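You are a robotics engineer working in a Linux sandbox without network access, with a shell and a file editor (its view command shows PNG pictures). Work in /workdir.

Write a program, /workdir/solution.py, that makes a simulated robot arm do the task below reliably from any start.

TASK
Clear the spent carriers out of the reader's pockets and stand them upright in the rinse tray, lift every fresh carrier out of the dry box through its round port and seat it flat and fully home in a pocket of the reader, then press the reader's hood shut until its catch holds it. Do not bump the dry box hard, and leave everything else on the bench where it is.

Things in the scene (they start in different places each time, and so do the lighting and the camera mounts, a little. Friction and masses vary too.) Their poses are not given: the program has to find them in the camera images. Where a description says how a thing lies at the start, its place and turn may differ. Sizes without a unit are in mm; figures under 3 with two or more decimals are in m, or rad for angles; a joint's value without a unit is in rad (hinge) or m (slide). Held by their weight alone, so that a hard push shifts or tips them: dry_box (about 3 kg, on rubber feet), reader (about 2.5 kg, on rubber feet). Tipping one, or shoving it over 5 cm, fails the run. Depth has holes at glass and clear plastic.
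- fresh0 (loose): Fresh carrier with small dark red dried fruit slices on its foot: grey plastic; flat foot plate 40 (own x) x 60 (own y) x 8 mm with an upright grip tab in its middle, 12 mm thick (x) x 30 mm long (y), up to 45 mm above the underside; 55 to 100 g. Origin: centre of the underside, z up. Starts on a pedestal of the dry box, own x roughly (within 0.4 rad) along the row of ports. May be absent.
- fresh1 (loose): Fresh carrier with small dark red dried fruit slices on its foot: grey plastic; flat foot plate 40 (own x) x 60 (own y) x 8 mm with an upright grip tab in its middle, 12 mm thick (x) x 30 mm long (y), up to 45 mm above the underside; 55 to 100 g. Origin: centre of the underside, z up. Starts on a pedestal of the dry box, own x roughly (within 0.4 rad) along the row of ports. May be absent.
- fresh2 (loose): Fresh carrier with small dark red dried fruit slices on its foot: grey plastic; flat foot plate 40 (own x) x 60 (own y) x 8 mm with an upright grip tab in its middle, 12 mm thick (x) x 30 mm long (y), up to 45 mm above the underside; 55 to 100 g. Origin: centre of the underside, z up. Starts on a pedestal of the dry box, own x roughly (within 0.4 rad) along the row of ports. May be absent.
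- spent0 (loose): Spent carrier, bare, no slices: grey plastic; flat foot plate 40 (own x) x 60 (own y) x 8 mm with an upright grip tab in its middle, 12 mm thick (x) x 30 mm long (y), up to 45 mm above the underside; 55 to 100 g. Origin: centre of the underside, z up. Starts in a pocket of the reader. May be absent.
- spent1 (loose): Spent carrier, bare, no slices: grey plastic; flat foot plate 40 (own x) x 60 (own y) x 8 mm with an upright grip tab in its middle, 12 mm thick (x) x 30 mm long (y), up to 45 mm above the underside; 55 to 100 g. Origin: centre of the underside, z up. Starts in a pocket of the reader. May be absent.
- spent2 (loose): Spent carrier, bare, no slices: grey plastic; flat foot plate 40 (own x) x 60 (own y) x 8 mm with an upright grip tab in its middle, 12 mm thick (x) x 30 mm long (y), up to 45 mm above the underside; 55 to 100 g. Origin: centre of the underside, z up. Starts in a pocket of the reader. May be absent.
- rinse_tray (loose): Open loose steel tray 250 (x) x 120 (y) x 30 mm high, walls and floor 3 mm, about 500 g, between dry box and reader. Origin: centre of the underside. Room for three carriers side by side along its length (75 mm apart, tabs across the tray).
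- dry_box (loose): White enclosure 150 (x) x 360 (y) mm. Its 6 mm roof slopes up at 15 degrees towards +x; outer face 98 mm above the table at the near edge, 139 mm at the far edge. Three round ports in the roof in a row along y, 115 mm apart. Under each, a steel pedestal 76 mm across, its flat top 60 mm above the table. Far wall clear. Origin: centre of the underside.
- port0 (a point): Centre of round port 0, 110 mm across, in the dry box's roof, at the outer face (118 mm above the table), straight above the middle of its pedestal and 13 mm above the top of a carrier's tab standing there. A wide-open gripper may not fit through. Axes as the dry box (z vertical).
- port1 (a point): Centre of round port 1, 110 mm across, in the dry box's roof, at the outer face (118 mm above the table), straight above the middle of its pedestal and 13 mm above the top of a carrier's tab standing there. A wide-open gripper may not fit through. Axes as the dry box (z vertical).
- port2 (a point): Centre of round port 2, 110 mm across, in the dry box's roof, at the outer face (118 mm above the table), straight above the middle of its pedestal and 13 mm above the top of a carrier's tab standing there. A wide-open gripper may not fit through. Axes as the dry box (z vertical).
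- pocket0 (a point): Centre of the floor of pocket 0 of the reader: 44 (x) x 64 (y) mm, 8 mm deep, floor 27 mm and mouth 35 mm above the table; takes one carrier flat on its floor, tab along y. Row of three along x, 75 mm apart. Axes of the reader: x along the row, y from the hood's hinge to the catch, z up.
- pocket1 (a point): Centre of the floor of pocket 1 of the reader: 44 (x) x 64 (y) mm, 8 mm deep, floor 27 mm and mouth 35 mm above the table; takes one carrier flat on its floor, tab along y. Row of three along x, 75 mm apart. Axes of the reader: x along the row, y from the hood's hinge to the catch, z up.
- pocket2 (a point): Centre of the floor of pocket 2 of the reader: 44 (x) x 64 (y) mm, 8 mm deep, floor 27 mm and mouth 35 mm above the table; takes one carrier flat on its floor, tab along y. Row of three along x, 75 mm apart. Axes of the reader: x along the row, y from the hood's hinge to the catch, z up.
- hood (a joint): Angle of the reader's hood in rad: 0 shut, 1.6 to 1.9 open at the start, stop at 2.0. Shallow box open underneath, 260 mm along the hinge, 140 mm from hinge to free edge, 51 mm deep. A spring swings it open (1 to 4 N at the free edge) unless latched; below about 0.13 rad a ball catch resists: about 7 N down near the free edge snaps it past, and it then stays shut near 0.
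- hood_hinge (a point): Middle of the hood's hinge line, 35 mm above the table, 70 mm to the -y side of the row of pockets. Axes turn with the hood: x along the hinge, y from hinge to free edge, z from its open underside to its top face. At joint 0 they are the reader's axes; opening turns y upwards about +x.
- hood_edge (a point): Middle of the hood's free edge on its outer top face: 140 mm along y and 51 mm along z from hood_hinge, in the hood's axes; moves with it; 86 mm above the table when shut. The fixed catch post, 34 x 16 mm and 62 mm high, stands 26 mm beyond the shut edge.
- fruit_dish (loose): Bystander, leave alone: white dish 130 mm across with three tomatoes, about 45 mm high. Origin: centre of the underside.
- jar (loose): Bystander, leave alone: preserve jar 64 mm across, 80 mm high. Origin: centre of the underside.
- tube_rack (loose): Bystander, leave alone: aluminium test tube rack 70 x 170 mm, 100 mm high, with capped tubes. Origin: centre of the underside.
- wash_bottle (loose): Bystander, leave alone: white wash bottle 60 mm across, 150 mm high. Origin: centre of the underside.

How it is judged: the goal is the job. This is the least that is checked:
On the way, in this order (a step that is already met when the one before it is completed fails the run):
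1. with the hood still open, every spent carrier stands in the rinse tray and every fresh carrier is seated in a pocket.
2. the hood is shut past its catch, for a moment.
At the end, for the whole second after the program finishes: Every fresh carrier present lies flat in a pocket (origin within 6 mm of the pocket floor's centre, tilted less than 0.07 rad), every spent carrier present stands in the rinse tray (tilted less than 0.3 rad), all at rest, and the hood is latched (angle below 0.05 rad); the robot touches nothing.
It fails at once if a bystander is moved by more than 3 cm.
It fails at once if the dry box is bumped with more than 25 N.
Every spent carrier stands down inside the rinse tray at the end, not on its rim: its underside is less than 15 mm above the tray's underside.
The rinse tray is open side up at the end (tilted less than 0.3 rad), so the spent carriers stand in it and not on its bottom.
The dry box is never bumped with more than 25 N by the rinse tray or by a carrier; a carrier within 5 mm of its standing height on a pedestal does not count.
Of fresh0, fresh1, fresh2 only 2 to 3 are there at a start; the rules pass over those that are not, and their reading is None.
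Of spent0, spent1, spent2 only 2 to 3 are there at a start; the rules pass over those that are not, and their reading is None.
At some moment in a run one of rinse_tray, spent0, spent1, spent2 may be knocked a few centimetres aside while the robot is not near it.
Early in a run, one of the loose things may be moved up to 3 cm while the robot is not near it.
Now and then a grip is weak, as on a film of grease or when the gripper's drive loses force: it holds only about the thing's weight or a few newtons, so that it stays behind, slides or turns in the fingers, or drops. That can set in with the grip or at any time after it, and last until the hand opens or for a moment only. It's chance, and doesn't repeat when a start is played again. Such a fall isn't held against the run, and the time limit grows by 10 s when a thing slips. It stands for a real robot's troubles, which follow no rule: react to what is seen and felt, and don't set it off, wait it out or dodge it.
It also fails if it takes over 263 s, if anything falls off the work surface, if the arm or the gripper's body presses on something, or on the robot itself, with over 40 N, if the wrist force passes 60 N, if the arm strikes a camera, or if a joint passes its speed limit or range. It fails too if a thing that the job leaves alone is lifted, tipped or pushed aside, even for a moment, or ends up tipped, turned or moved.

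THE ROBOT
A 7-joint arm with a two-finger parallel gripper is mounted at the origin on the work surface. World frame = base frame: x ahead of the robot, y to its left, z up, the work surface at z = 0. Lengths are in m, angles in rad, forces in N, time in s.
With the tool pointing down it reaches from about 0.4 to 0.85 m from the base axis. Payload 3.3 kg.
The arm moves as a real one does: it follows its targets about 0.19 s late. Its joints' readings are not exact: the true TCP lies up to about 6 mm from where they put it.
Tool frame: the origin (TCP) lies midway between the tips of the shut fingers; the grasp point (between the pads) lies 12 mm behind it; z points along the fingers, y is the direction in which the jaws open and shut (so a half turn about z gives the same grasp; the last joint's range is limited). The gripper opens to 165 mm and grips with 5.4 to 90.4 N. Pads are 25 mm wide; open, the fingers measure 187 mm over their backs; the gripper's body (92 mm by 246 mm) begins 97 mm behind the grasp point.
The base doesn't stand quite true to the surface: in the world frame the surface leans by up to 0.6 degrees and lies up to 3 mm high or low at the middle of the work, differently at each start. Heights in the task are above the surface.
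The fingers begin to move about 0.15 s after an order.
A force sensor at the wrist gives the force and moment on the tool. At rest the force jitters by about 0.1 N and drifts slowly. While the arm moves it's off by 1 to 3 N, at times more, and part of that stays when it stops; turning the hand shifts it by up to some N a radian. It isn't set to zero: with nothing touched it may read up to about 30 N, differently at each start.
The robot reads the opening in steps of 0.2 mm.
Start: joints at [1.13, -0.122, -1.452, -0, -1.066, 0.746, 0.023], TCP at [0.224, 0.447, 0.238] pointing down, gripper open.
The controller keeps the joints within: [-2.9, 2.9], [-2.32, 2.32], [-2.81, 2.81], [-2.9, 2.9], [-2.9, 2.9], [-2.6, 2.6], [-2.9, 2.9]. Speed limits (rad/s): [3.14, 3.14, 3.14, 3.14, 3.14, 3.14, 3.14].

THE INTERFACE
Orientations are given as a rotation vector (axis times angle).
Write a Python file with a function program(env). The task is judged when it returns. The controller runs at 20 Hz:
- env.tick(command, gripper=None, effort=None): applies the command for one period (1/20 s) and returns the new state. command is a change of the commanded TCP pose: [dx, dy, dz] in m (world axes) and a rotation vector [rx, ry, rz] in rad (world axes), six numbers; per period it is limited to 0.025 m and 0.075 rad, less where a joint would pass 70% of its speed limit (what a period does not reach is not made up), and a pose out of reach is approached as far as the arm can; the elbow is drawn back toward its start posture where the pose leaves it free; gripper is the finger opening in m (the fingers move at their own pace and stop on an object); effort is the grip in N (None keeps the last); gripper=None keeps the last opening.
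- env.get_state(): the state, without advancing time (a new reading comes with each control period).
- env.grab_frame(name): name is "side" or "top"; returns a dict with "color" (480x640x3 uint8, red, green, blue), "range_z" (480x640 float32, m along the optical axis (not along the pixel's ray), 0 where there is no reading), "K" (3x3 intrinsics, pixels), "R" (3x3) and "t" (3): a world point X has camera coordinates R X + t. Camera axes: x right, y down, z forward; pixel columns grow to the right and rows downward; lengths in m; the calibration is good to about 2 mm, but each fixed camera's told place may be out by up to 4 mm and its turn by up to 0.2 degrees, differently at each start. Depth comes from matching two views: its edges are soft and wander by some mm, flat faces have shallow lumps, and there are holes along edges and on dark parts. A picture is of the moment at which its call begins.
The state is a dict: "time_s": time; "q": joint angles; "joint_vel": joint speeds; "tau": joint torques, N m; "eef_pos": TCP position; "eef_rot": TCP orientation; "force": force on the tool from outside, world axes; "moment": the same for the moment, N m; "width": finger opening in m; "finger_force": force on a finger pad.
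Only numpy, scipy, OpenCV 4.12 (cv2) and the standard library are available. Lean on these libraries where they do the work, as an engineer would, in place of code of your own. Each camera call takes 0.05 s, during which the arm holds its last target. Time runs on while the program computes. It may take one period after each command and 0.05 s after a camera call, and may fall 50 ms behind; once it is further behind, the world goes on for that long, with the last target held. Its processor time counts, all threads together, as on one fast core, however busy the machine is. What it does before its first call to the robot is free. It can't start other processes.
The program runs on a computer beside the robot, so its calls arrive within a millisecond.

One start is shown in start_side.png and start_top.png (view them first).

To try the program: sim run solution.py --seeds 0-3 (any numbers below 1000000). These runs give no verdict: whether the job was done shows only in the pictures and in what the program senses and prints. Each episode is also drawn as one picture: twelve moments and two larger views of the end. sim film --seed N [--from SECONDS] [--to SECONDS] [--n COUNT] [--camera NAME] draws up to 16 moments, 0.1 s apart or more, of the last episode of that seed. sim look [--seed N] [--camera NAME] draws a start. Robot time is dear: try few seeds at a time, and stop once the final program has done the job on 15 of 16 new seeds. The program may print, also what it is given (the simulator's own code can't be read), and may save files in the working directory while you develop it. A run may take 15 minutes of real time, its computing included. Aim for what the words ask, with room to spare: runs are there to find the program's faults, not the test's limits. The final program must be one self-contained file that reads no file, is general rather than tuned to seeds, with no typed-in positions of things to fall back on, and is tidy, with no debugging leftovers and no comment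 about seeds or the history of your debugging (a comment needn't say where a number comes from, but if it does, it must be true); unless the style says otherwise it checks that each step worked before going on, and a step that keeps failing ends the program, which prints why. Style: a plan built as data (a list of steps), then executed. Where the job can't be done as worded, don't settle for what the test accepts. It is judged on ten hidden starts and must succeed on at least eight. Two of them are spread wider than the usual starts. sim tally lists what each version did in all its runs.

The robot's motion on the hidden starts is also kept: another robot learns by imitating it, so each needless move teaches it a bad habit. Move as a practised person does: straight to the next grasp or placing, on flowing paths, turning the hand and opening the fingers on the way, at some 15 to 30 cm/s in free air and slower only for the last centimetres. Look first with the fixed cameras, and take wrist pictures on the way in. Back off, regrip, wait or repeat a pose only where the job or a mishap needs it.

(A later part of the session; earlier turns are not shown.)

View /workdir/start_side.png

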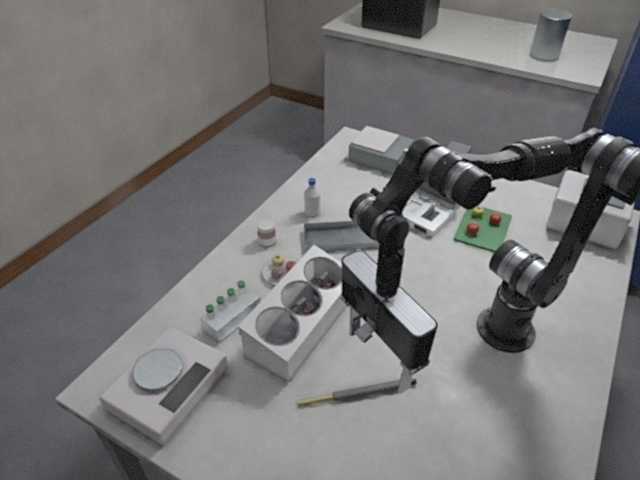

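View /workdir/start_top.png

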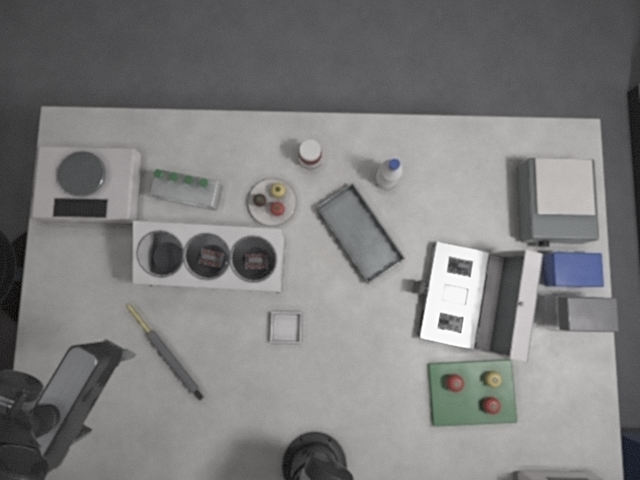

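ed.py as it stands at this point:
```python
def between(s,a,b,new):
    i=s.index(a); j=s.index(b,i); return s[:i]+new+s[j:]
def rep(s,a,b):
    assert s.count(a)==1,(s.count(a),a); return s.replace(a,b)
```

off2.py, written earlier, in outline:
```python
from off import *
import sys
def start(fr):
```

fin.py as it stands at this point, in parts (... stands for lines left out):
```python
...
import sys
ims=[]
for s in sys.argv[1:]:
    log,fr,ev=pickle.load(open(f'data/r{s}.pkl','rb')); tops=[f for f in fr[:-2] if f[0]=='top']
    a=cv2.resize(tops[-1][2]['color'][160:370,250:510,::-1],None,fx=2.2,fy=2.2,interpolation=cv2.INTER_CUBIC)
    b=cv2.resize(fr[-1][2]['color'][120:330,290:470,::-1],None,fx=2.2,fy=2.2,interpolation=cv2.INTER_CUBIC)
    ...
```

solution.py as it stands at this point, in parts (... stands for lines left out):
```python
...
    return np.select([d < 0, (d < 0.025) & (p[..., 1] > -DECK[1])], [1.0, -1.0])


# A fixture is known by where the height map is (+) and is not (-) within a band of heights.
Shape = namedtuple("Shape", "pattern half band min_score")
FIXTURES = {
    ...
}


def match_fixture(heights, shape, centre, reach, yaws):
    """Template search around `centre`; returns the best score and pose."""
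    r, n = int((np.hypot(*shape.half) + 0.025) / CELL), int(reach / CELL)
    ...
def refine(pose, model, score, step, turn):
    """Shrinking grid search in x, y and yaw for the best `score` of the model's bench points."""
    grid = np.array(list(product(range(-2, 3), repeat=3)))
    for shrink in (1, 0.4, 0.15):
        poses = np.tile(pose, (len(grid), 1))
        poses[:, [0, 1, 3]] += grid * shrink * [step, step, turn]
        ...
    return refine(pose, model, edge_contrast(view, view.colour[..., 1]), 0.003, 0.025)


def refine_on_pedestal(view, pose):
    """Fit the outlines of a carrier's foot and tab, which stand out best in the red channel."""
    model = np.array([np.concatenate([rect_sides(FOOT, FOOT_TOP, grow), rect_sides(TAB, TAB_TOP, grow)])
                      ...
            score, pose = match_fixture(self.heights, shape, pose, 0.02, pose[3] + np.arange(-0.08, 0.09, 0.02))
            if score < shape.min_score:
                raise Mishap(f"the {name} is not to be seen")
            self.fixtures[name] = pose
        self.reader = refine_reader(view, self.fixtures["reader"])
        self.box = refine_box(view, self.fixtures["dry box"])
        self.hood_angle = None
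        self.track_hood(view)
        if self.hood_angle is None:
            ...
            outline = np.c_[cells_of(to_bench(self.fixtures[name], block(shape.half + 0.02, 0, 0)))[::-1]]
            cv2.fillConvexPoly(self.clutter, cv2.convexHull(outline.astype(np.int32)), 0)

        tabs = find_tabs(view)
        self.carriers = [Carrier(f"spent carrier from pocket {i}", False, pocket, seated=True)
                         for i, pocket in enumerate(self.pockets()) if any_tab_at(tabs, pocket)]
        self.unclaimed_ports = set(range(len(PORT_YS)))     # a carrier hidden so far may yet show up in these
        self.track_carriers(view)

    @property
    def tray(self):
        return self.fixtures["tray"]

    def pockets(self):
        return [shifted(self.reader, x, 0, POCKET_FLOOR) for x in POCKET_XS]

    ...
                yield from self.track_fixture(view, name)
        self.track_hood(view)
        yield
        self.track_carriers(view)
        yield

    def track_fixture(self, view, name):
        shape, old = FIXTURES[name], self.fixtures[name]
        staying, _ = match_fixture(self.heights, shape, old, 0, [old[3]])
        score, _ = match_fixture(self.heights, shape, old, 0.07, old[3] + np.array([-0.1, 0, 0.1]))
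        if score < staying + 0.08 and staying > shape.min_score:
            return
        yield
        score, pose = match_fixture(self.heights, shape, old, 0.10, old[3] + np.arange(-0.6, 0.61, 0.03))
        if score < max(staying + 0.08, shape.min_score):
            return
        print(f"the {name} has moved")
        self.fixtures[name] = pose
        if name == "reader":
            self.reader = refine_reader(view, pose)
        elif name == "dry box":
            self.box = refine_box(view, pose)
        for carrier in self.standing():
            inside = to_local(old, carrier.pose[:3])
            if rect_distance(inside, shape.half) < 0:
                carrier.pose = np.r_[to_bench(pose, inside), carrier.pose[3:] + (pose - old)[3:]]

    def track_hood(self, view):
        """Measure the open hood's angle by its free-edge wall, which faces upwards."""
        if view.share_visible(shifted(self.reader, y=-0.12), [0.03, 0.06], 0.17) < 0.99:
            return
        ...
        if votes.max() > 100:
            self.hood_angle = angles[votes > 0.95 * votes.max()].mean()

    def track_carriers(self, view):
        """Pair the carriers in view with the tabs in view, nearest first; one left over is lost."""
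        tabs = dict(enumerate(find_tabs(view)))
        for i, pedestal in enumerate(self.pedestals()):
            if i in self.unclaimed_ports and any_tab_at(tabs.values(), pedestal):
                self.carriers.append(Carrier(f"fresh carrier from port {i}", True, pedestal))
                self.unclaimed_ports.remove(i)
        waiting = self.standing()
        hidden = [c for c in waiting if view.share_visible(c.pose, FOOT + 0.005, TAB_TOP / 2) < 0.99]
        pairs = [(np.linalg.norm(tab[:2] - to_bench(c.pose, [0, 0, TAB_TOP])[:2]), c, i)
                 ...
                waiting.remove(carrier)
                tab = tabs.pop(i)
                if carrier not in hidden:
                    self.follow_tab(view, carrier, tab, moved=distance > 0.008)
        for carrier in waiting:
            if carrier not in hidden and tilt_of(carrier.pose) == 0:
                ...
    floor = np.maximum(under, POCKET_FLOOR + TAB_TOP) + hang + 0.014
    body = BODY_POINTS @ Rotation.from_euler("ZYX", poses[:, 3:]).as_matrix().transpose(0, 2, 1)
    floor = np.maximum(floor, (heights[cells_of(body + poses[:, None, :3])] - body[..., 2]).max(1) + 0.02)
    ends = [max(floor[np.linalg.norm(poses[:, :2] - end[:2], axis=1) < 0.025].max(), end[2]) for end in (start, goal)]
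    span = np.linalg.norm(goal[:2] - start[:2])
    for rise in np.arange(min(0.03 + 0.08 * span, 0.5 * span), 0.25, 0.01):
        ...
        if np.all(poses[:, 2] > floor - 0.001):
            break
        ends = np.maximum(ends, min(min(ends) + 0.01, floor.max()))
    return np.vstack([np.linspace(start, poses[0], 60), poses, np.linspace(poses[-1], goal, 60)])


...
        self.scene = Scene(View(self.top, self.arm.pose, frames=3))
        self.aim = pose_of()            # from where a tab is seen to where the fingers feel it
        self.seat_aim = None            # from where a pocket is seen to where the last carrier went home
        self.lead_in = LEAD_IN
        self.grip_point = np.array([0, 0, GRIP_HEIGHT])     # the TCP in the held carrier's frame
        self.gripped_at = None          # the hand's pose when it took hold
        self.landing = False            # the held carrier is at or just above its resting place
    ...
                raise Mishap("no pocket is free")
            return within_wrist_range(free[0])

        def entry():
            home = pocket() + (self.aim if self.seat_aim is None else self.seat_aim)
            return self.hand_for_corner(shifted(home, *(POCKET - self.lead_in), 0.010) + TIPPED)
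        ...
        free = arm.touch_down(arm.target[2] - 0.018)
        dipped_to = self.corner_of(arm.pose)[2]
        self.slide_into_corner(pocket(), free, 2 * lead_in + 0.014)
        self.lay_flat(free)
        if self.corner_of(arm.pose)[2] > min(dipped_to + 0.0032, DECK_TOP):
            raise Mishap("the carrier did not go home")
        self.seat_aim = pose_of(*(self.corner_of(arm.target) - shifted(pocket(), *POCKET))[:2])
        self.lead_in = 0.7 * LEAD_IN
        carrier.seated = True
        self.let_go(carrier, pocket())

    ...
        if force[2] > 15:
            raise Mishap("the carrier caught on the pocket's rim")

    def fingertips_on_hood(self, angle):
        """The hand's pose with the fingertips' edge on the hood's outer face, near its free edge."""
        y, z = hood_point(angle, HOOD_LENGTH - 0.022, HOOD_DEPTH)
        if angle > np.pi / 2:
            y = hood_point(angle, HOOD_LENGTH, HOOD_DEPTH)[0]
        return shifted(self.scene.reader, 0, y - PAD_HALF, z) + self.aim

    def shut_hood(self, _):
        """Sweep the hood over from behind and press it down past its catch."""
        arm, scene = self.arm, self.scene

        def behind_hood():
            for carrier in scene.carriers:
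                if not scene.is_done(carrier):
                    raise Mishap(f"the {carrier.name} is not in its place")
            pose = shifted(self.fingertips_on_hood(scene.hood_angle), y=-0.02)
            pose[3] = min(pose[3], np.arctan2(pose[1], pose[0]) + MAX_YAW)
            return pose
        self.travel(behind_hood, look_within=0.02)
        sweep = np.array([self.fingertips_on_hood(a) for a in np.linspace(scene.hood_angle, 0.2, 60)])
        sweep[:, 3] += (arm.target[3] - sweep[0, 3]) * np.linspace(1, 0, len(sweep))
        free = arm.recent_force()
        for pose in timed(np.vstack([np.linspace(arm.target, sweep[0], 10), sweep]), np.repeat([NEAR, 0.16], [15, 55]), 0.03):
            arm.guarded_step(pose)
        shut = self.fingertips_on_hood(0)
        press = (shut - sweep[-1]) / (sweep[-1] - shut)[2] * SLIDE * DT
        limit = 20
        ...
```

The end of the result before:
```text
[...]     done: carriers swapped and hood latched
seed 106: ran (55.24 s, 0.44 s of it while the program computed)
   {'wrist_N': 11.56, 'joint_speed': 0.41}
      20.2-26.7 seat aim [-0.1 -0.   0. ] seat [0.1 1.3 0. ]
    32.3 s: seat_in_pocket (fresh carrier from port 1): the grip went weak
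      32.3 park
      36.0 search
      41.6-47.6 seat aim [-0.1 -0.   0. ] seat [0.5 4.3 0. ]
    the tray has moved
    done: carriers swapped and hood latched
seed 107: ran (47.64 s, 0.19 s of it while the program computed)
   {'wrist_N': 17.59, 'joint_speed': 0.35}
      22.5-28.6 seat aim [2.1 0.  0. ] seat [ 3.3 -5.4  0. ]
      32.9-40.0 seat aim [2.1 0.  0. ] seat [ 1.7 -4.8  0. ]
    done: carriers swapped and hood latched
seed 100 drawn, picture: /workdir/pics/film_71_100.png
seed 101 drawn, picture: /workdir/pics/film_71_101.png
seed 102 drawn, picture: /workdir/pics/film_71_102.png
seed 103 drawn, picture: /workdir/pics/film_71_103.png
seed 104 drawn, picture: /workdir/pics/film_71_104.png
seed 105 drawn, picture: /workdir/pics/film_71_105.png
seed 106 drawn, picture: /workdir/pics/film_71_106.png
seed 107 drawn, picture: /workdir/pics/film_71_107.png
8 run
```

```bash
cd /workdir; python3 fin.py 100 101 102 103 104 105 106 107; cat > mot.py <<'E'
import pickle,numpy as np,cv2,sys
im=np.full((1100,1800,3),255,np.uint8)
log,fr,ev=pickle.load(open(f'data/r{sys.argv[1]}.pkl','rb'))
t=np.array([l[0]['time_s'] for l in log]);p=np.array([l[0]['eef_pos'] for l in log]);v=np.linalg.norm(np.diff(p,axis=0),axis=1)/np.diff(t)
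def pl(x,y,c=(0,0,0)): cv2.polylines(im,[np.c_[x,y].astype(np.int32)],False,c,1,cv2.LINE_AA)
for k in (0,.15,.3): pl([0,1800],[350-k*1000]*2,(200,200,200))
pl(t[1:]/t[-1]*1800,350-v*1000);pl(550-p[:,1]*1000,800-p[:,2]*1000,(200,0,0));pl(1450-p[:,1]*650,1000-p[:,0]*650,(0,0,200))
cv2.imwrite('m1.png',im[:900]);print((v<.01).mean())
E
python3 mot.py 100; sim tally | tail -3
```

View /workdir/m0.png

View /workdir/m1.png

```text
0.13428827215756492
version 13, dev.py: 4 runs, on seeds 17-20; peak wrist force 27 N, highest fall 140 mm, largest shift of a thing to be left alone 0 mm
version 14, dev.py: 8 runs, on seeds 100-107; peak wrist force 18 N, highest fall 0 mm, largest shift of a thing to be left alone 0 mm
The program as it stands hasn't run.
```

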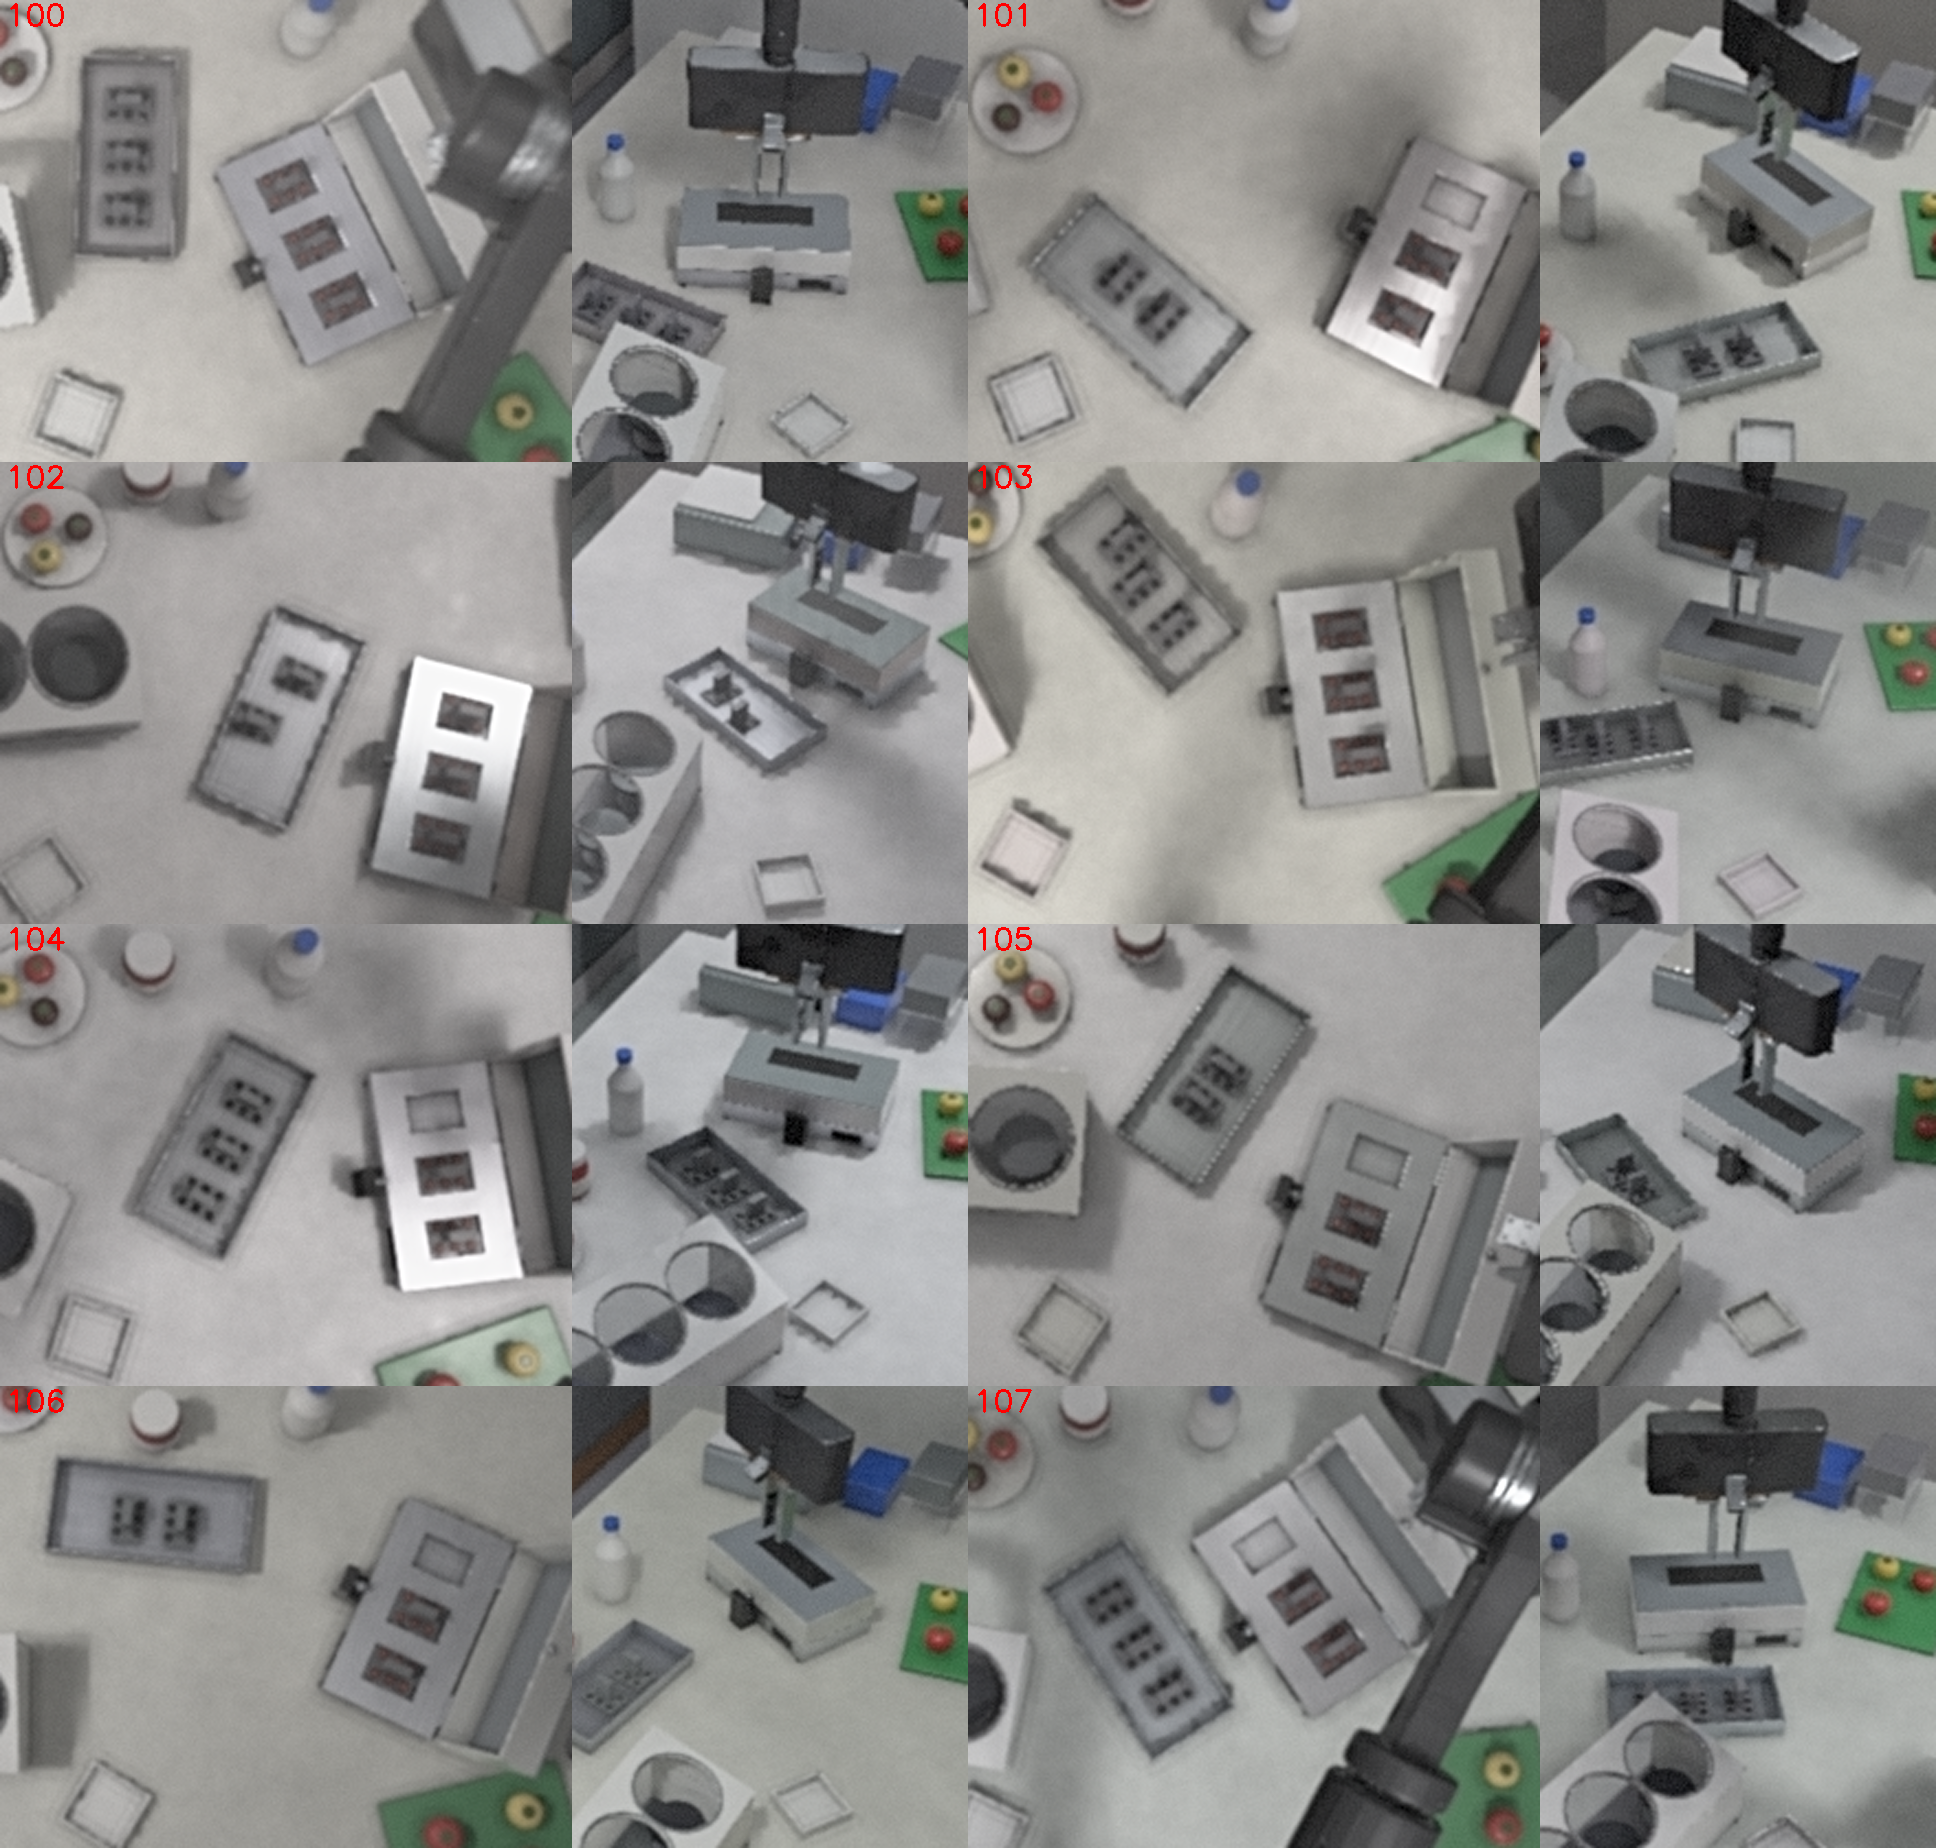

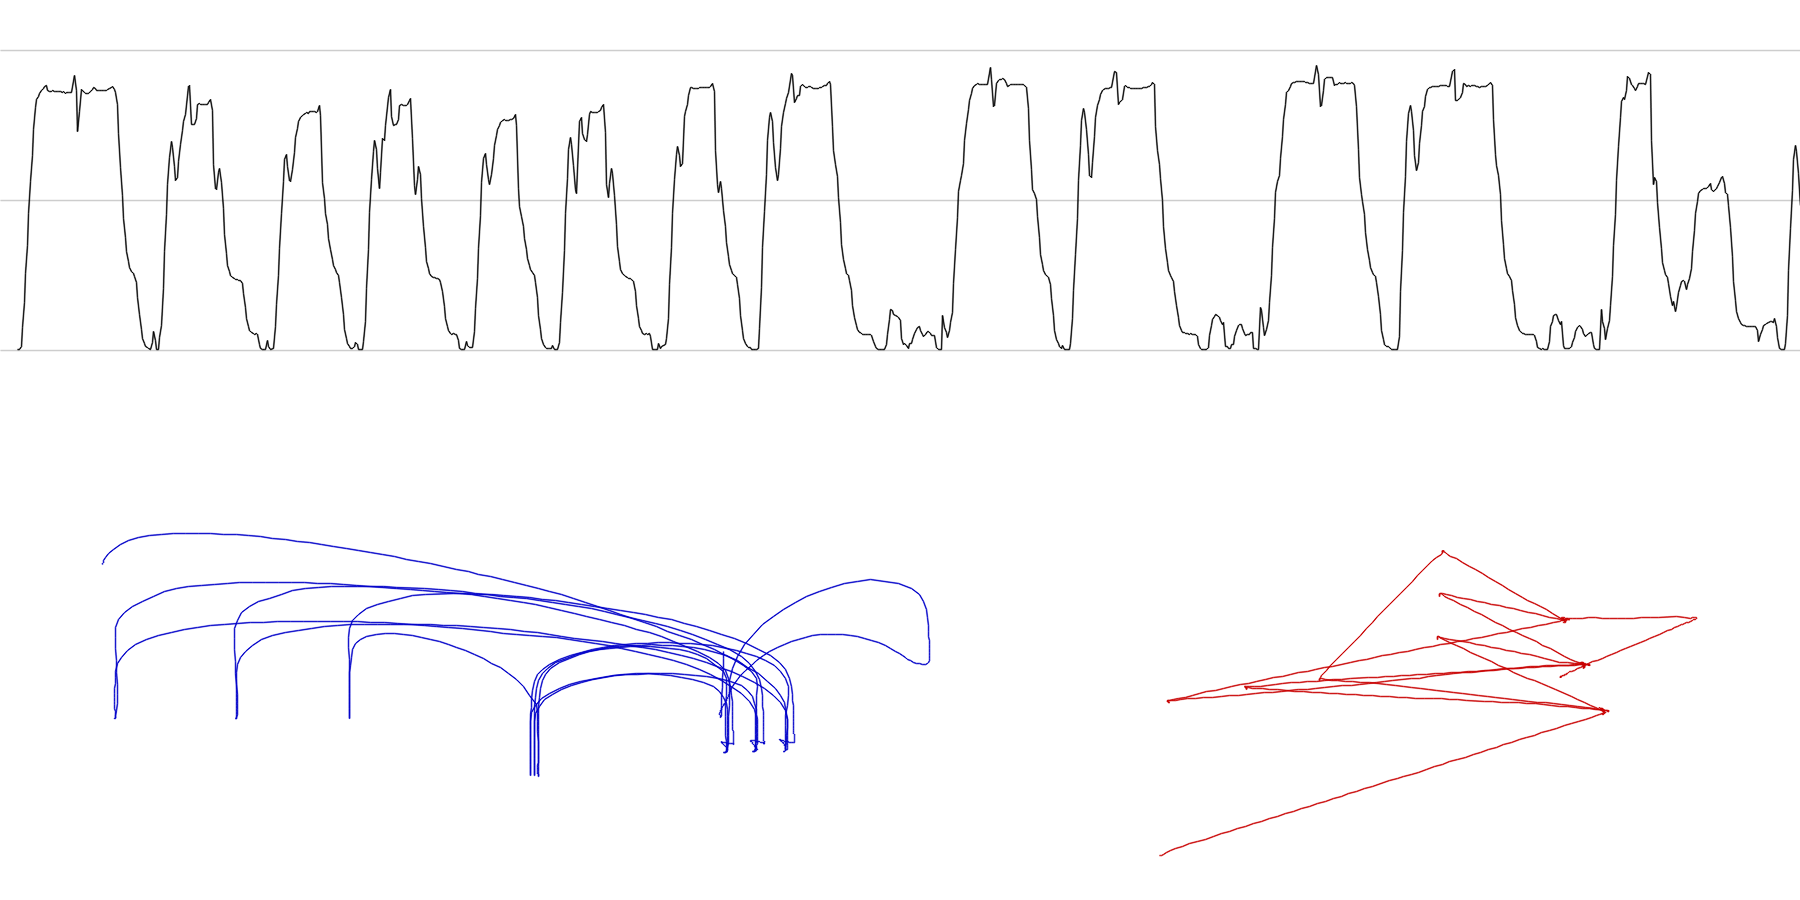

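```bash
cd /workdir; python3 - <<'E'
from ed import *
s=open('solution.py').read()
s=between(s,"    ends = [max(floor","    return np.vstack([np.linspace(start, poses[0]",'''    clear = np.array([floor[np.linalg.norm(poses[:, :2] - end[:2], axis=1) < 0.025].max() for end in (start, goal)])
    span = np.linalg.norm(goal[:2] - start[:2])
    for rise in np.arange(min(0.03 + 0.08 * span, 0.5 * span), 0.25, 0.01):
        controls = np.maximum(clear.repeat(2) + [0, rise, rise, 0], np.repeat([start[2], goal[2]], 2))
        poses[:, 2] = BPoly(controls[:, None], [0, 1])(u)
        if np.all(poses[:, 2] > floor - 0.001):
            break
        clear = np.maximum(clear, min(clear.min() + 0.01, floor.max()))
''')
s=between(s,"    def track_fixture","    def track_hood",'''    def track_fixture(self, view, name):
        """Follow a fixture that has been shifted, and the carriers in it."""
        shape, old = FIXTURES[name], self.fixtures[name]
        staying, _ = match_fixture(self.heights, shape, old, CELL * bool(shape.refine), [old[3]])
        score, _ = match_fixture(self.heights, shape, old, 0.07, old[3] + np.array([-0.1, 0, 0.1]))
        pose = old
        if score > staying + 0.08 or staying < shape.min_score:
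            yield
            score, found = match_fixture(self.heights, shape, old, 0.10, old[3] + np.arange(-0.6, 0.61, 0.03))
            if score > max(staying + 0.08, shape.min_score):
                pose = found
        if shape.refine and (pose is not old or view.share_visible(old, shape.half, shape.band[0]) > 0.99):
            pose = shape.refine(view, pose)
        if np.linalg.norm((pose - old) * [1, 1, 0, shape.half.max(), 0, 0]) < 0.004:
            return
        print(f"the {name} has moved")
        self.fixtures[name] = pose
        for carrier in self.standing():
            inside = to_local(old, carrier.pose[:3])
            if rect_distance(inside, shape.half) < 0:
                carrier.pose = np.r_[to_bench(pose, inside), carrier.pose[3:] + (pose - old)[3:]]

''')
fx=s[s.index("# A fixture is known by"):s.index("def match_fixture")]
s=s.replace(fx,"")
s=rep(s,"def refine_on_pedestal",'''# A fixture is found by where the height map is (+) and is not (-) within a band of heights.
Shape = namedtuple("Shape", "pattern half band min_score refine")
FIXTURES = {
    "dry box": Shape(box_pattern, BOX, (0.093, 0.145), 0.40, refine_box),
    "tray": Shape(tray_pattern, TRAY, (0.008, 0.035), 0.45, None),
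    "reader": Shape(reader_pattern, DECK, (0.024, 0.080), 0.70, refine_reader),
}


def refine_on_pedestal''')
s=rep(s,'''            self.fixtures[name] = pose
        self.reader = refine_reader(view, self.fixtures["reader"])
        self.box = refine_box(view, self.fixtures["dry box"])
''','''            self.fixtures[name] = shape.refine(view, pose) if shape.refine else pose
''')
s=rep(s,'''    def pockets(self):''','''    @property
    def reader(self):
        return self.fixtures["reader"]

    @property
    def box(self):
        return self.fixtures["dry box"]

    def pockets(self):''')
s=rep(s,"for shrink in (1, 0.4, 0.15):","for shrink in (1, 0.6, 0.3, 0.12):")
s=rep(s,'''        for i, pedestal in enumerate(self.pedestals()):
            if i in self.unclaimed_ports and any_tab_at(tabs.values(), pedestal):
                self.carriers.append(Carrier(f"fresh carrier from port {i}", True, pedestal))
                self.unclaimed_ports.remove(i)
''','')
s=rep(s,"    def track_carriers(self, view):",'''    def add_fresh_carriers(self, tabs):
        for i, pedestal in enumerate(self.pedestals()):
            if i in self.unclaimed_ports and any_tab_at(tabs, pedestal):
                self.carriers.append(Carrier(f"fresh carrier from port {i}", True, pedestal))
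                self.unclaimed_ports.remove(i)

    def track_carriers(self, view, tabs):''')
s=rep(s,"dict(enumerate(find_tabs(view)))","dict(enumerate(tabs))")
s=rep(s,'''        self.track_carriers(view)
        yield
''','''        tabs = find_tabs(view)
        if view.share_visible(self.box, BOX, ROOF_TOP) > 0.99:
            self.add_fresh_carriers(tabs)
        self.track_carriers(view, tabs)
        yield
''')
s=rep(s,"        self.track_carriers(view)\n","        self.add_fresh_carriers(tabs)\n        self.track_carriers(view, tabs)\n")
s=rep(s,"distance > 0.008","distance > 0.009")
s=between(s,"        def entry():","        self.lay_flat(free)",'''        turned = np.sin((pocket()[3] - arm.target[3]) / 2) ** 2     # errors cancel less the more the hand turns
        lead_in = LEAD_IN * min(self.caution + 0.7 * turned, 1.5)

        def entry():
            home = pocket() + (self.aim if self.seat_aim is None else self.seat_aim)
            return self.hand_for_corner(shifted(home, *(POCKET - lead_in), 0.010) + TIPPED)

        self.travel(entry, look_within=0.33, end_speed=CREEP, sidestep=self.port_sidestep(carrier))
        self.landing, self.seat_aim, self.caution = True, None, 1.5     # kept if this try fails
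        free = arm.touch_down(arm.target[2] - 0.018)
        dipped_to = self.corner_of(arm.pose)[2]
        self.slide_into_corner(pocket(), free, 2 * lead_in + 0.014)
''')
s=rep(s,"        self.lead_in = 0.7 * LEAD_IN\n","        self.caution = 0.75\n")
s=rep(s,"        self.lead_in = LEAD_IN\n","        self.caution = 1.0              # scales the lead-in at the next pocket\n")
s=between(s,"        return shifted(self.scene.reader, 0, y - PAD_HALF, z)","    def shut_hood",'''        pose = shifted(self.scene.reader, 0, y - PAD_HALF - back, z) + self.aim + pose_of(yaw=turn)
        pose[3] = min(pose[3], np.arctan2(pose[1], pose[0]) + MAX_YAW)
        return pose

''')
s=rep(s,"def fingertips_on_hood(self, angle):","def fingertips_on_hood(self, angle, turn, back=0.0):")
s=between(s,"            pose = shifted(self.fingertips_on_hood","        free = arm.recent_force()\n        for pose in timed(np.vstack",'''            skew = self.fingertips_on_hood(scene.hood_angle, turn)[3] - scene.reader[3]
            return self.fingertips_on_hood(scene.hood_angle, turn, back=0.02 + 0.026 * abs(np.sin(skew)))

        self.travel(behind_hood, look_within=0.02)
        sweep = np.array([self.fingertips_on_hood(a, turn) for a in np.linspace(scene.hood_angle, 0.2, 60)])
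''')
s=rep(s,"        for pose in timed(np.vstack([np.linspace(arm.target, sweep[0], 10), sweep]), np.repeat([NEAR, 0.16], [15, 55]), 0.03):","        path = np.vstack([np.linspace(arm.target, sweep[0], 10), sweep])\n        for pose in timed(path, np.repeat([NEAR, 0.16], [15, 55]), 0.03):")
s=rep(s,"self.fingertips_on_hood(0)","self.fingertips_on_hood(0, turn)")
s=rep(s,"        arm, scene = self.arm, self.scene\n\n        def behind_hood","        arm, scene = self.arm, self.scene\n        turn = -np.pi * (arm.target[3] < scene.reader[3] - np.pi / 2)   # the hand stays the way round it is\n\n        def behind_hood")
open('solution.py','w').write(s)
E
cat > off6.py <<'E'
from off2 import *
np.set_printoptions(precision=1)
for s in list(range(100,108))+[3,4,8,9,10,11,12]:
    log,fr,ev=pickle.load(open(f'data/r{s}.pkl','rb'));j=start(fr);sc=j.scene;m={'reader':0,'dry box':0};msg=[];S.print=lambda *a:msg.append(a[0]);T=0
    for f in fr[5:-2]:
        if f[0]!='top':continue
        v=view(j,[f]);t=time.process_time()
        for _ in sc.update(v): T=max(T,time.process_time()-t);t=time.process_time()
        for n in m:
            sh=S.FIXTURES[n];o=sc.fixtures[n]
            if v.share_visible(o,sh.half,sh.band[0])>.99: m[n]=max(m[n],round(1e3*np.linalg.norm((sh.refine(v,o)-o)*[1,1,0,sh.half.max(),0,0]),1))
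    print(s,*m.values(),msg,round(T,3),len(sc.carriers))
E
python3 off6.py; awk 'length>120{print NR": "length}' solution.py; sed -n '/^class Job/,$p' solution.py
```

```text
100 1.0 1.7 [] 0.039 6
101 0.6 1.0 ['the tray has moved'] 0.046 4
102 0.5 0.5 [] 0.037 5
103 1.2 3.7 [] 0.04 6
104 0.5 1.7 ['the tray has moved'] 0.038 5
105 0.6 0.4 [] 0.042 4
106 0.6 1.1 ['the tray has moved'] 0.045 4
107 0.7 1.0 [] 0.04 5
3 0.7 0.5 [] 0.056 5
4 0.8 1.4 ['the tray has moved'] 0.045 4
8 0.8 2.9 [] 0.039 5
9 0.7 0.6 [] 0.047 5
10 1.0 1.3 [] 0.045 4
11 1.0 1.2 [] 0.04 5
12 1.2 0.7 ['the tray has moved'] 0.047 4
809: 122
1131: 124
class Job:
    """The steps a plan is made of. Each checks its own result and raises Mishap if it is wrong."""

    def __init__(self, env):
        self.top, self.side = Camera(env, "top"), Camera(env, "side")
        self.arm = Arm(env, (self.top.plane + self.side.plane) / 2)
        self.scene = Scene(View(self.top, self.arm.pose, frames=3))
        self.aim = pose_of()            # from where a tab is seen to where the fingers feel it
        self.seat_aim = None            # from where a pocket is seen to where the last carrier went home
        self.caution = 1.0              # scales the lead-in at the next pocket
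        self.grip_point = np.array([0, 0, GRIP_HEIGHT])     # the TCP in the held carrier's frame
        self.gripped_at = None          # the hand's pose when it took hold
        self.landing = False            # the held carrier is at or just above its resting place

    def travel(self, find_goal, look_within=0.0, slow_within=0.025, end_speed=0.0, sidestep=0.0):
        """Arch over to a goal, looking again on the way and steering to where it is by then.

        `sidestep` is a small level move made during the first centimetres of the rise.
        """
        arm, goal = self.arm, find_goal()
        hang = 0 if not arm.holding else GRIP_HEIGHT + 0.006 if arm.firm else TAB_TOP + 0.01
        poses = arch(self.scene.heights, arm.target + sidestep, goal, hang)
        gone = np.r_[0, np.cumsum(np.linalg.norm(np.diff(poses[:, :3], axis=0), axis=1))]
        poses -= sidestep * (1 - ease((gone[:, None] - 0.002) / 0.022))
        path = deque(timed(poses, np.select([gone > gone[-1] - slow_within, gone < 0.012], [NEAR, 0.1], FAST), end_speed))
        change, steer_from, taking_in = pose_of(), None, None
        while path or taking_in:
            pose = path.popleft() if path else goal
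            away = np.linalg.norm(pose[:2] - goal[:2]) + max(pose[2] - goal[2] - 0.07, 0)
            look_now = np.linalg.norm(pose[:2] - goal[:2]) < look_within
            if look_now and path:
                pose = path.popleft()       # makes up for the period that the picture takes
            arm.guarded_step(pose + change * ease(1 - away / steer_from) if steer_from else pose)
            if look_now:
                look_within, taking_in = 0, self.scene.update(View(self.top, arm.pose))
            elif taking_in and next(taking_in, "finished"):
                change, steer_from, taking_in = find_goal() - goal, away + 1e-6, None
                if np.linalg.norm(change * PATH_SCALE) > 0.6 * away + 0.005:
                    return self.travel(find_goal, 0, slow_within, end_speed)

    def take_hold(self, carrier, thickness=2 * TAB[0]):
        drawn = self.arm.grip(thickness)
        if carrier.seated:
            self.aim = self.aim + pose_of(*drawn[:2])
        if carrier.fresh:
            self.scene.unclaimed_ports.clear()
        carrier.held, carrier.seated, self.gripped_at = True, False, self.arm.target

    def let_go(self, carrier, pose, lost=False):
        carrier.pose, carrier.lost = pose, lost
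        carrier.held = carrier.askew = self.landing = False
        self.arm.release()

    def port_sidestep(self, carrier):
        """The move towards a port's axis that lets a carrier, just gripped, pass the port with room."""
        if np.linalg.norm(self.arm.target - self.gripped_at) < 0.005:
            for pedestal in self.scene.pedestals():
                off = (carrier.pose - pedestal)[:3]
                if np.linalg.norm(off) < PEDESTAL_RADIUS:
                    excess = np.linalg.norm(to_bench(carrier.pose, FOOT_CORNERS) - pedestal[:3], axis=1).max() - 0.044
                    return pose_of(*-off[:2]) * np.clip(excess / (np.linalg.norm(off) + 1e-6), 0, 1)
        return pose_of()

    def set_down(self, carrier, find_hand, look_within=0.0):
        """Carry the held carrier over and lower it until it is felt to stand."""
        hover = pose_of(z=0.025 if carrier.askew else 0.006)
        self.travel(lambda: find_hand() + self.aim + hover, look_within, 0.045, CREEP, self.port_sidestep(carrier))
        hand = self.arm.target - self.aim - hover
        self.landing = True
        self.arm.touch_down(hand[2] - (0.012 if self.arm.firm else 0.004))
        return hand

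    # The usual steps

    def grasp_for(self, carrier):
        """The hand's pose on the tab: central, deep and well open unless something is in the way."""
        if carrier.lost:
            raise Mishap("the carrier is not where it was")
        pose = within_wrist_range(carrier.pose)
        openings = (OPENING + 0.01 * carrier.seated, 0.028, 0.023)
        for cant, z, y, opening in product(CANTS, (GRIP_HEIGHT, 0.031), (0, -0.008, 0.008), openings):
            grasp = shifted(shifted(pose, 0, y, z + 0.01) + pose_of(pitch=cant), z=-0.01)
            if carrier.seated or self.scene.hand_fits(grasp, opening, carrier):
                break
        else:       # without the usual margin around the fingers
            z, y, opening = GRIP_HEIGHT, 0, openings[-1]
            grasp = shifted(pose, z=z)
            if not self.scene.body_fits(grasp):
                raise Mishap("there is no room for the hand")
        self.grip_point, self.arm.opening, self.arm.effort = np.array([0, y, z]), opening, SOFT_GRIP
        return grasp + self.aim

    def pick(self, carrier):
        arm = self.arm
        back = 0.03 * (tilt_of(carrier.pose) > 0.15)        # a leaning tab is approached along its axis
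        self.travel(lambda: shifted(self.grasp_for(carrier), z=back), look_within=0.33, slow_within=0.03)
        if back:
            arm.move(shifted(arm.target, z=-back), NEAR / 2)
        self.take_hold(carrier)

    def stand_in_tray(self, carrier):
        spot = carrier.pose

        def hand():
            nonlocal spot
            spot = self.scene.tray_spot(near=spot)
            return shifted(spot, *self.grip_point)

        self.set_down(carrier, hand, look_within=0.18)
        self.let_go(carrier, spot)

    def seat_in_pocket(self, carrier):
        """Seat a carrier by feel: one corner into the pocket, up to both walls, then flat."""
        arm = self.arm

        def pocket():
            free = self.scene.free_pockets()
            if not free:
                raise Mishap("no pocket is free")
            return within_wrist_range(free[0])

        turned = np.sin((pocket()[3] - arm.target[3]) / 2) ** 2     # errors cancel less the more the hand turns
        lead_in = LEAD_IN * min(self.caution + 0.7 * turned, 1.5)

        def entry():
            home = pocket() + (self.aim if self.seat_aim is None else self.seat_aim)
            return self.hand_for_corner(shifted(home, *(POCKET - lead_in), 0.010) + TIPPED)

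        self.travel(entry, look_within=0.33, end_speed=CREEP, sidestep=self.port_sidestep(carrier))
        self.landing, self.seat_aim, self.caution = True, None, 1.5     # kept if this try fails
        free = arm.touch_down(arm.target[2] - 0.018)
        dipped_to = self.corner_of(arm.pose)[2]
        self.slide_into_corner(pocket(), free, 2 * lead_in + 0.014)
        self.lay_flat(free)
        if self.corner_of(arm.pose)[2] > min(dipped_to + 0.0032, DECK_TOP):
            raise Mishap("the carrier did not go home")
        self.seat_aim = pose_of(*(self.corner_of(arm.target) - shifted(pocket(), *POCKET))[:2])
        self.caution = 0.75
        carrier.seated = True
        self.let_go(carrier, pocket())

    def corner_of(self, hand):
        """The pose of the (+x, +y) bottom corner of the held carrier."""
        return shifted(hand, *(np.r_[FOOT, 0] - self.grip_point))

    def hand_for_corner(self, corner):
        return shifted(corner, *(self.grip_point - np.r_[FOOT, 0]))

    def slide_into_corner(self, pocket, free, farthest):
        """Slide along each of the pocket's axes until the carrier leans steadily on that wall."""
        arm = self.arm
        axes, start, level = rotation(pocket).as_matrix()[:, :2], arm.target, arm.pose[2] + 0.0005
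        for _ in range(2):
            arm.step(arm.target + pose_of(z=0.0005))    # off the rim, so that friction is not taken for a wall
        leaning, pushes = np.zeros(2, bool), deque([np.zeros(2)], maxlen=2)
        deadline = arm.time + 4
        while not leaning.all():
            if np.any((arm.target - start)[:3] @ axes > farthest) or arm.time > deadline:
                raise Mishap("the pocket's walls were not felt")
            force = arm.force - free
            pushes.append(-force @ axes)
            met = ~leaning & (np.min(pushes, axis=0) > 1.6 + np.clip(force[2], 0, 3))
            leaning = met | (leaning & (np.max(pushes, axis=0) > 0.6))
            slide = axes @ (SLIDE * (DT * ~leaning - LAG * met))
            arm.step(arm.target + pose_of(*slide[:2], 0.15 * (level - arm.pose[2]) + 2e-5 * force[2]))

    def lay_flat(self, free):
        """Level the carrier about the corner that leans on the walls, then lower it onto the floor."""
        arm = self.arm
        corner = self.corner_of(arm.target)
        for u in ease(np.linspace(0, 1, 10)[1:]):
            arm.step(self.hand_for_corner(corner - u * TIPPED))
        while True:
            force = arm.force - free
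            if force[2] > 3 + 0.7 * np.linalg.norm(force[:2]) and (tilt_of(arm.pose) < 0.025 or force[2] > 15):
                break
            if self.corner_of(arm.target)[2] < corner[2] - 0.016:
                raise Mishap("the pocket's floor was not felt")
            arm.step(arm.target + pose_of(*(1.2e-4 * force[:2]), -CREEP * DT))
        arm.step(arm.target + pose_of(z=CREEP * LAG))
        if force[2] > 15:
            raise Mishap("the carrier caught on the pocket's rim")

    def fingertips_on_hood(self, angle, turn, back=0.0):
        """The hand's pose with the fingertips' edge on the hood's outer face, near its free edge."""
        y, z = hood_point(angle, HOOD_LENGTH - 0.022, HOOD_DEPTH)
        if angle > np.pi / 2:
            y = hood_point(angle, HOOD_LENGTH, HOOD_DEPTH)[0]
        pose = shifted(self.scene.reader, 0, y - PAD_HALF - back, z) + self.aim + pose_of(yaw=turn)
        pose[3] = min(pose[3], np.arctan2(pose[1], pose[0]) + MAX_YAW)
        return pose

    def shut_hood(self, _):
        """Sweep the hood over from behind and press it down past its catch."""
        arm, scene = self.arm, self.scene
        turn = -np.pi * (arm.target[3] < scene.reader[3] - np.pi / 2)   # the hand stays the way round it is

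        def behind_hood():
            for carrier in scene.carriers:
                if not scene.is_done(carrier):
                    raise Mishap(f"the {carrier.name} is not in its place")
            skew = self.fingertips_on_hood(scene.hood_angle, turn)[3] - scene.reader[3]
            return self.fingertips_on_hood(scene.hood_angle, turn, back=0.02 + 0.026 * abs(np.sin(skew)))

        self.travel(behind_hood, look_within=0.02)
        sweep = np.array([self.fingertips_on_hood(a, turn) for a in np.linspace(scene.hood_angle, 0.2, 60)])
        free = arm.recent_force()
        path = np.vstack([np.linspace(arm.target, sweep[0], 10), sweep])
        for pose in timed(path, np.repeat([NEAR, 0.16], [15, 55]), 0.03):
            arm.guarded_step(pose)
        shut = self.fingertips_on_hood(0, turn)
        press = (shut - sweep[-1]) / (sweep[-1] - shut)[2] * SLIDE * DT
        limit = 20
        while arm.force[2] - free[2] < limit and arm.target[2] > shut[2] - 0.018:
            arm.step(arm.target + press)
            if arm.pose[2] < shut[2] + 0.004:       # past the catch: the next rise in force is the deck
                limit = min(limit, arm.force[2] - free[2] + 6)
        arm.step(arm.target - press * LAG / DT)
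        arm.move(arm.target + pose_of(z=0.08), FAST)
        p = to_local(scene.reader, View(self.side, arm.pose).cloud)
        lid = p[rect_distance(p - [0, 0.025, 0], [0.11, 0.025]) < 0, 2]
        if len(lid) < 50 or abs(np.median(lid) - HINGE[1] - HOOD_DEPTH) > 0.008:
            raise Mishap("the hood did not stay shut")
        scene.latched = True

    # Steps after a mishap

    def take_stock(self, step, mishap):
        """Bring the hand to a safe state and note what is no longer known."""
        arm, slipped = self.arm, isinstance(mishap, Slip)
        carrier = next((c for c in self.scene.carriers if c.held), step.carrier)
        if carrier is None or not carrier.held:
            if arm.squeeze > 1 or arm.width < 0.02:
                arm.release()
            if carrier is not None and not slipped:
                carrier.lost = True
            return
        risen = arm.pose[2] - self.gripped_at[2]
        if not self.landing and risen < 0.04 and np.linalg.norm((arm.pose - self.gripped_at)[:2]) < 0.01:
            holding, arm.holding, arm.firm = arm.holding, False, False
            for _ in range(2):
                arm.step(np.r_[arm.target[:2], arm.pose[2] + 0.015 * (not holding), arm.target[3:]])
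            if holding and risen > 0.002:
                arm.touch_down(self.gripped_at[2])
            self.let_go(carrier, carrier.pose, lost=not slipped)
        elif not arm.holding or (self.landing and slipped):
            self.let_go(carrier, shifted(arm.pose, z=-GRIP_HEIGHT), lost=True)
        else:
            carrier.askew, arm.firm, self.landing = True, False, False
            self.scene.in_doubt = not slipped and step.action is not Job.seat_in_pocket

    def park(self, carrier):
        """Stand a carrier that sits askew in the fingers on the table, to be gripped afresh."""
        yaw = self.arm.target[3]
        for spot, turn in product(self.scene.bare_spots(self.arm.target, 0.055), (0, -0.6, 0.6)):
            hand = shifted(within_wrist_range(pose_of(*spot, yaw + turn)), *self.grip_point)
            if self.scene.hand_fits(hand - pose_of(z=0.01), OPENING, carrier):
                self.set_down(carrier, lambda: hand)
                return self.let_go(carrier, pose_of(*spot), lost=True)
        raise Mishap("there is no room on the table")

    def step_aside(self, place, swing=0.7):
        """Swing the arm about its base, away from a place, so that the top camera sees it."""
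        arm = self.arm
        bearing = np.arctan2(place[1], place[0])
        bearing -= np.copysign(swing, bearing)
        yaw = np.clip(arm.target[3], bearing - 2.5, bearing + 1)
        self.travel(lambda: pose_of(0.45 * np.cos(bearing), 0.45 * np.sin(bearing), 0.21, yaw))
        arm.hold(LAG)

    def survey(self):
        view = View(self.top, self.arm.pose, frames=3)
        for _ in self.scene.update(view):
            pass
        return view

    def look_again(self, _):
        """See what the hand has run into."""
        self.step_aside(self.arm.pose)
        self.survey()
        self.scene.in_doubt = False

    def search(self, carrier):
        """Find a lost carrier, moving the arm aside only if it may be hiding it."""
        hidden = np.linalg.norm((self.arm.pose - carrier.pose)[:2]) < 0.15
        for swing in (0.7 * hidden, 1.1):
            if swing:
                self.step_aside(carrier.pose, swing)
            self.scene.find(self.survey(), carrier)
            if not carrier.lost:
                return
        raise Mishap("the carrier is not to be seen")

    def stand_up(self, carrier):
        """Right a fallen carrier: grip its foot with the hand leaning one way, set it down leaning the other.

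        Where there is no room to lean, it is instead laid on a bare spot that has the room.
        """
        arm = self.arm
        grasp, hand, thickness, arm.opening = plan_righting(self.scene, carrier)
        arm.effort = SOFT_GRIP
        above = grasp + self.aim + pose_of(z=0.008)
        self.travel(lambda: shifted(above, z=0.04), slow_within=0.01)
        arm.move(above, NEAR, CREEP)
        arm.touch_down(grasp[2])
        self.take_hold(carrier, thickness)
        carrier.askew, arm.firm = True, False
        self.set_down(carrier, lambda: hand)
        self.let_go(carrier, pose_of(*hand[:2]), lost=True)


def plan_righting(scene, carrier):
    """Choose a grasp on a fallen carrier and where to take it.

    Returns the hand's poses at both ends, the thickness gripped and the opening to come with.
    """
    axes = rotation(carrier.pose).as_matrix().T
    level = int(abs(axes[1, 2]) < abs(axes[0, 2]))      # the foot's more nearly level axis
    x = axes[level] * np.sign(np.cross(axes[level], axes[2])[2])
    # A frame on the carrier: x along that axis, y downwards in the foot, z along the tab.
    lying = np.r_[carrier.pose[:3], Rotation.from_matrix(np.c_[x, np.cross(axes[2], x), axes[2]]).as_euler("ZYX")]
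    Hold = namedtuple("Hold", "point turn thickness")
    middle = [0, -0.002, FOOT_TOP / 2]
    leaning = Hold(middle, Rotation.from_euler("x", LYING - SWING), 2 * FOOT[level])
    upright = Hold(middle, Rotation.from_euler("x", LYING), 2 * FOOT[level])
    by_edge = Hold([0, 0.013 - FOOT[1 - level], FOOT_TOP / 2], Rotation.from_euler("XZ", [np.pi / 2] * 2), FOOT_TOP)
    options = [(leaning, 0), (by_edge, 0), *((upright, cant) for cant in CANTS)]

    def hand_on(frame, hold):
        return compose(frame, hold.point, hold.turn)

    for (hold, cant), gap, lift in product(options, (0.024, 0.016), (0, 0.005)):
        plain = hand_on(lying, hold) + pose_of(z=lift, pitch=cant)
        grasp = within_wrist_range(plain)
        if tilt_of(grasp) < 1.25 * SWING and scene.hand_fits(grasp, hold.thickness + gap, carrier):
            break
    else:
        raise Mishap("there is no room for the fingers")

    load = to_local(lying, to_bench(carrier.pose, CARRIER_POINTS))
    for spot, turn in product(scene.bare_spots(carrier.pose, 0.065), sorted(np.arange(-2.4, 2.5, 0.4), key=abs)):
        there = pose_of(*spot, lying[3] + turn, 0, 2 * SWING * (hold is leaning) - LYING)
        there[2] -= to_bench(there, load)[:, 2].min()
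        hand = within_wrist_range(hand_on(there, hold))
        same_way_round = np.cos((hand - hand_on(there, hold) - grasp + plain)[3]) > 0
        ahead = [] if hold is leaning else [hand_on(there, leaning) + pose_of(yaw=yaw) for yaw in (-0.12, 0.12)]
        if same_way_round and all(scene.hand_fits(within_wrist_range(h - pose_of(z=0.004)), 2 * FOOT[level] + 0.03, carrier)
                                  for h in [hand, *ahead]):
            return grasp, hand, hold.thickness, hold.thickness + gap
    raise Mishap("there is no room on the table")


# ---------------------------------------------------------------- the plan

Step = namedtuple("Step", "action carrier")


def make_plan(scene):
    """The steps that are left: spent carriers out, fresh carriers in, hood shut.

    While something is amiss the plan is just the step that puts it right, as the rest depends on it.
    """
    if scene.latched:
        return []
    if scene.in_doubt:
        return [Step(Job.look_again, None)]
    left = sorted((c for c in scene.carriers if not scene.is_done(c)), key=lambda c: c.fresh)
    repairs = ([Step(Job.park if c.fresh or tilt_of(c.pose) > FALLEN else Job.stand_in_tray, c) for c in left if c.held]
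               + [Step(Job.search, c) for c in left if c.lost]
               + [Step(Job.stand_up, c) for c in left if tilt_of(c.pose) > FALLEN])
    if repairs:
        return repairs[:1]
    plan = []
    for carrier in left:
        plan += [Step(Job.pick, carrier), Step(Job.seat_in_pocket if carrier.fresh else Job.stand_in_tray, carrier)]
    return plan + [Step(Job.shut_hood, None)]


def execute(job):
    """Work through the plan; plan the rest anew after a mishap or when the bench has changed."""
    plan, attempts, reason = make_plan(job.scene), Counter(), None
    while plan:
        step = plan.pop(0)
        label = step.action.__name__ + (f" ({step.carrier.name})" if step.carrier else "")
        attempts[step] += 1
        if attempts[step] > MAX_ATTEMPTS:
            raise Mishap(f"{label} keeps failing; last trouble: {reason}")
        try:
            step.action(job, step.carrier)
            if step.action is Job.search:
                del attempts[step]
            if step.action is Job.pick:
                continue                # with a carrier in the hand, its placing comes next in any case
        except Mishap as mishap:
            reason = mishap
            print(f"{job.arm.time:.1f} s: {label}: {mishap}")
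            job.take_stock(step, mishap)
        plan = make_plan(job.scene)


def program(env):
    try:
        execute(Job(env))
        print("done: carriers swapped and hood latched")
    except Mishap as mishap:
        print(f"stopped: {mishap}")
```

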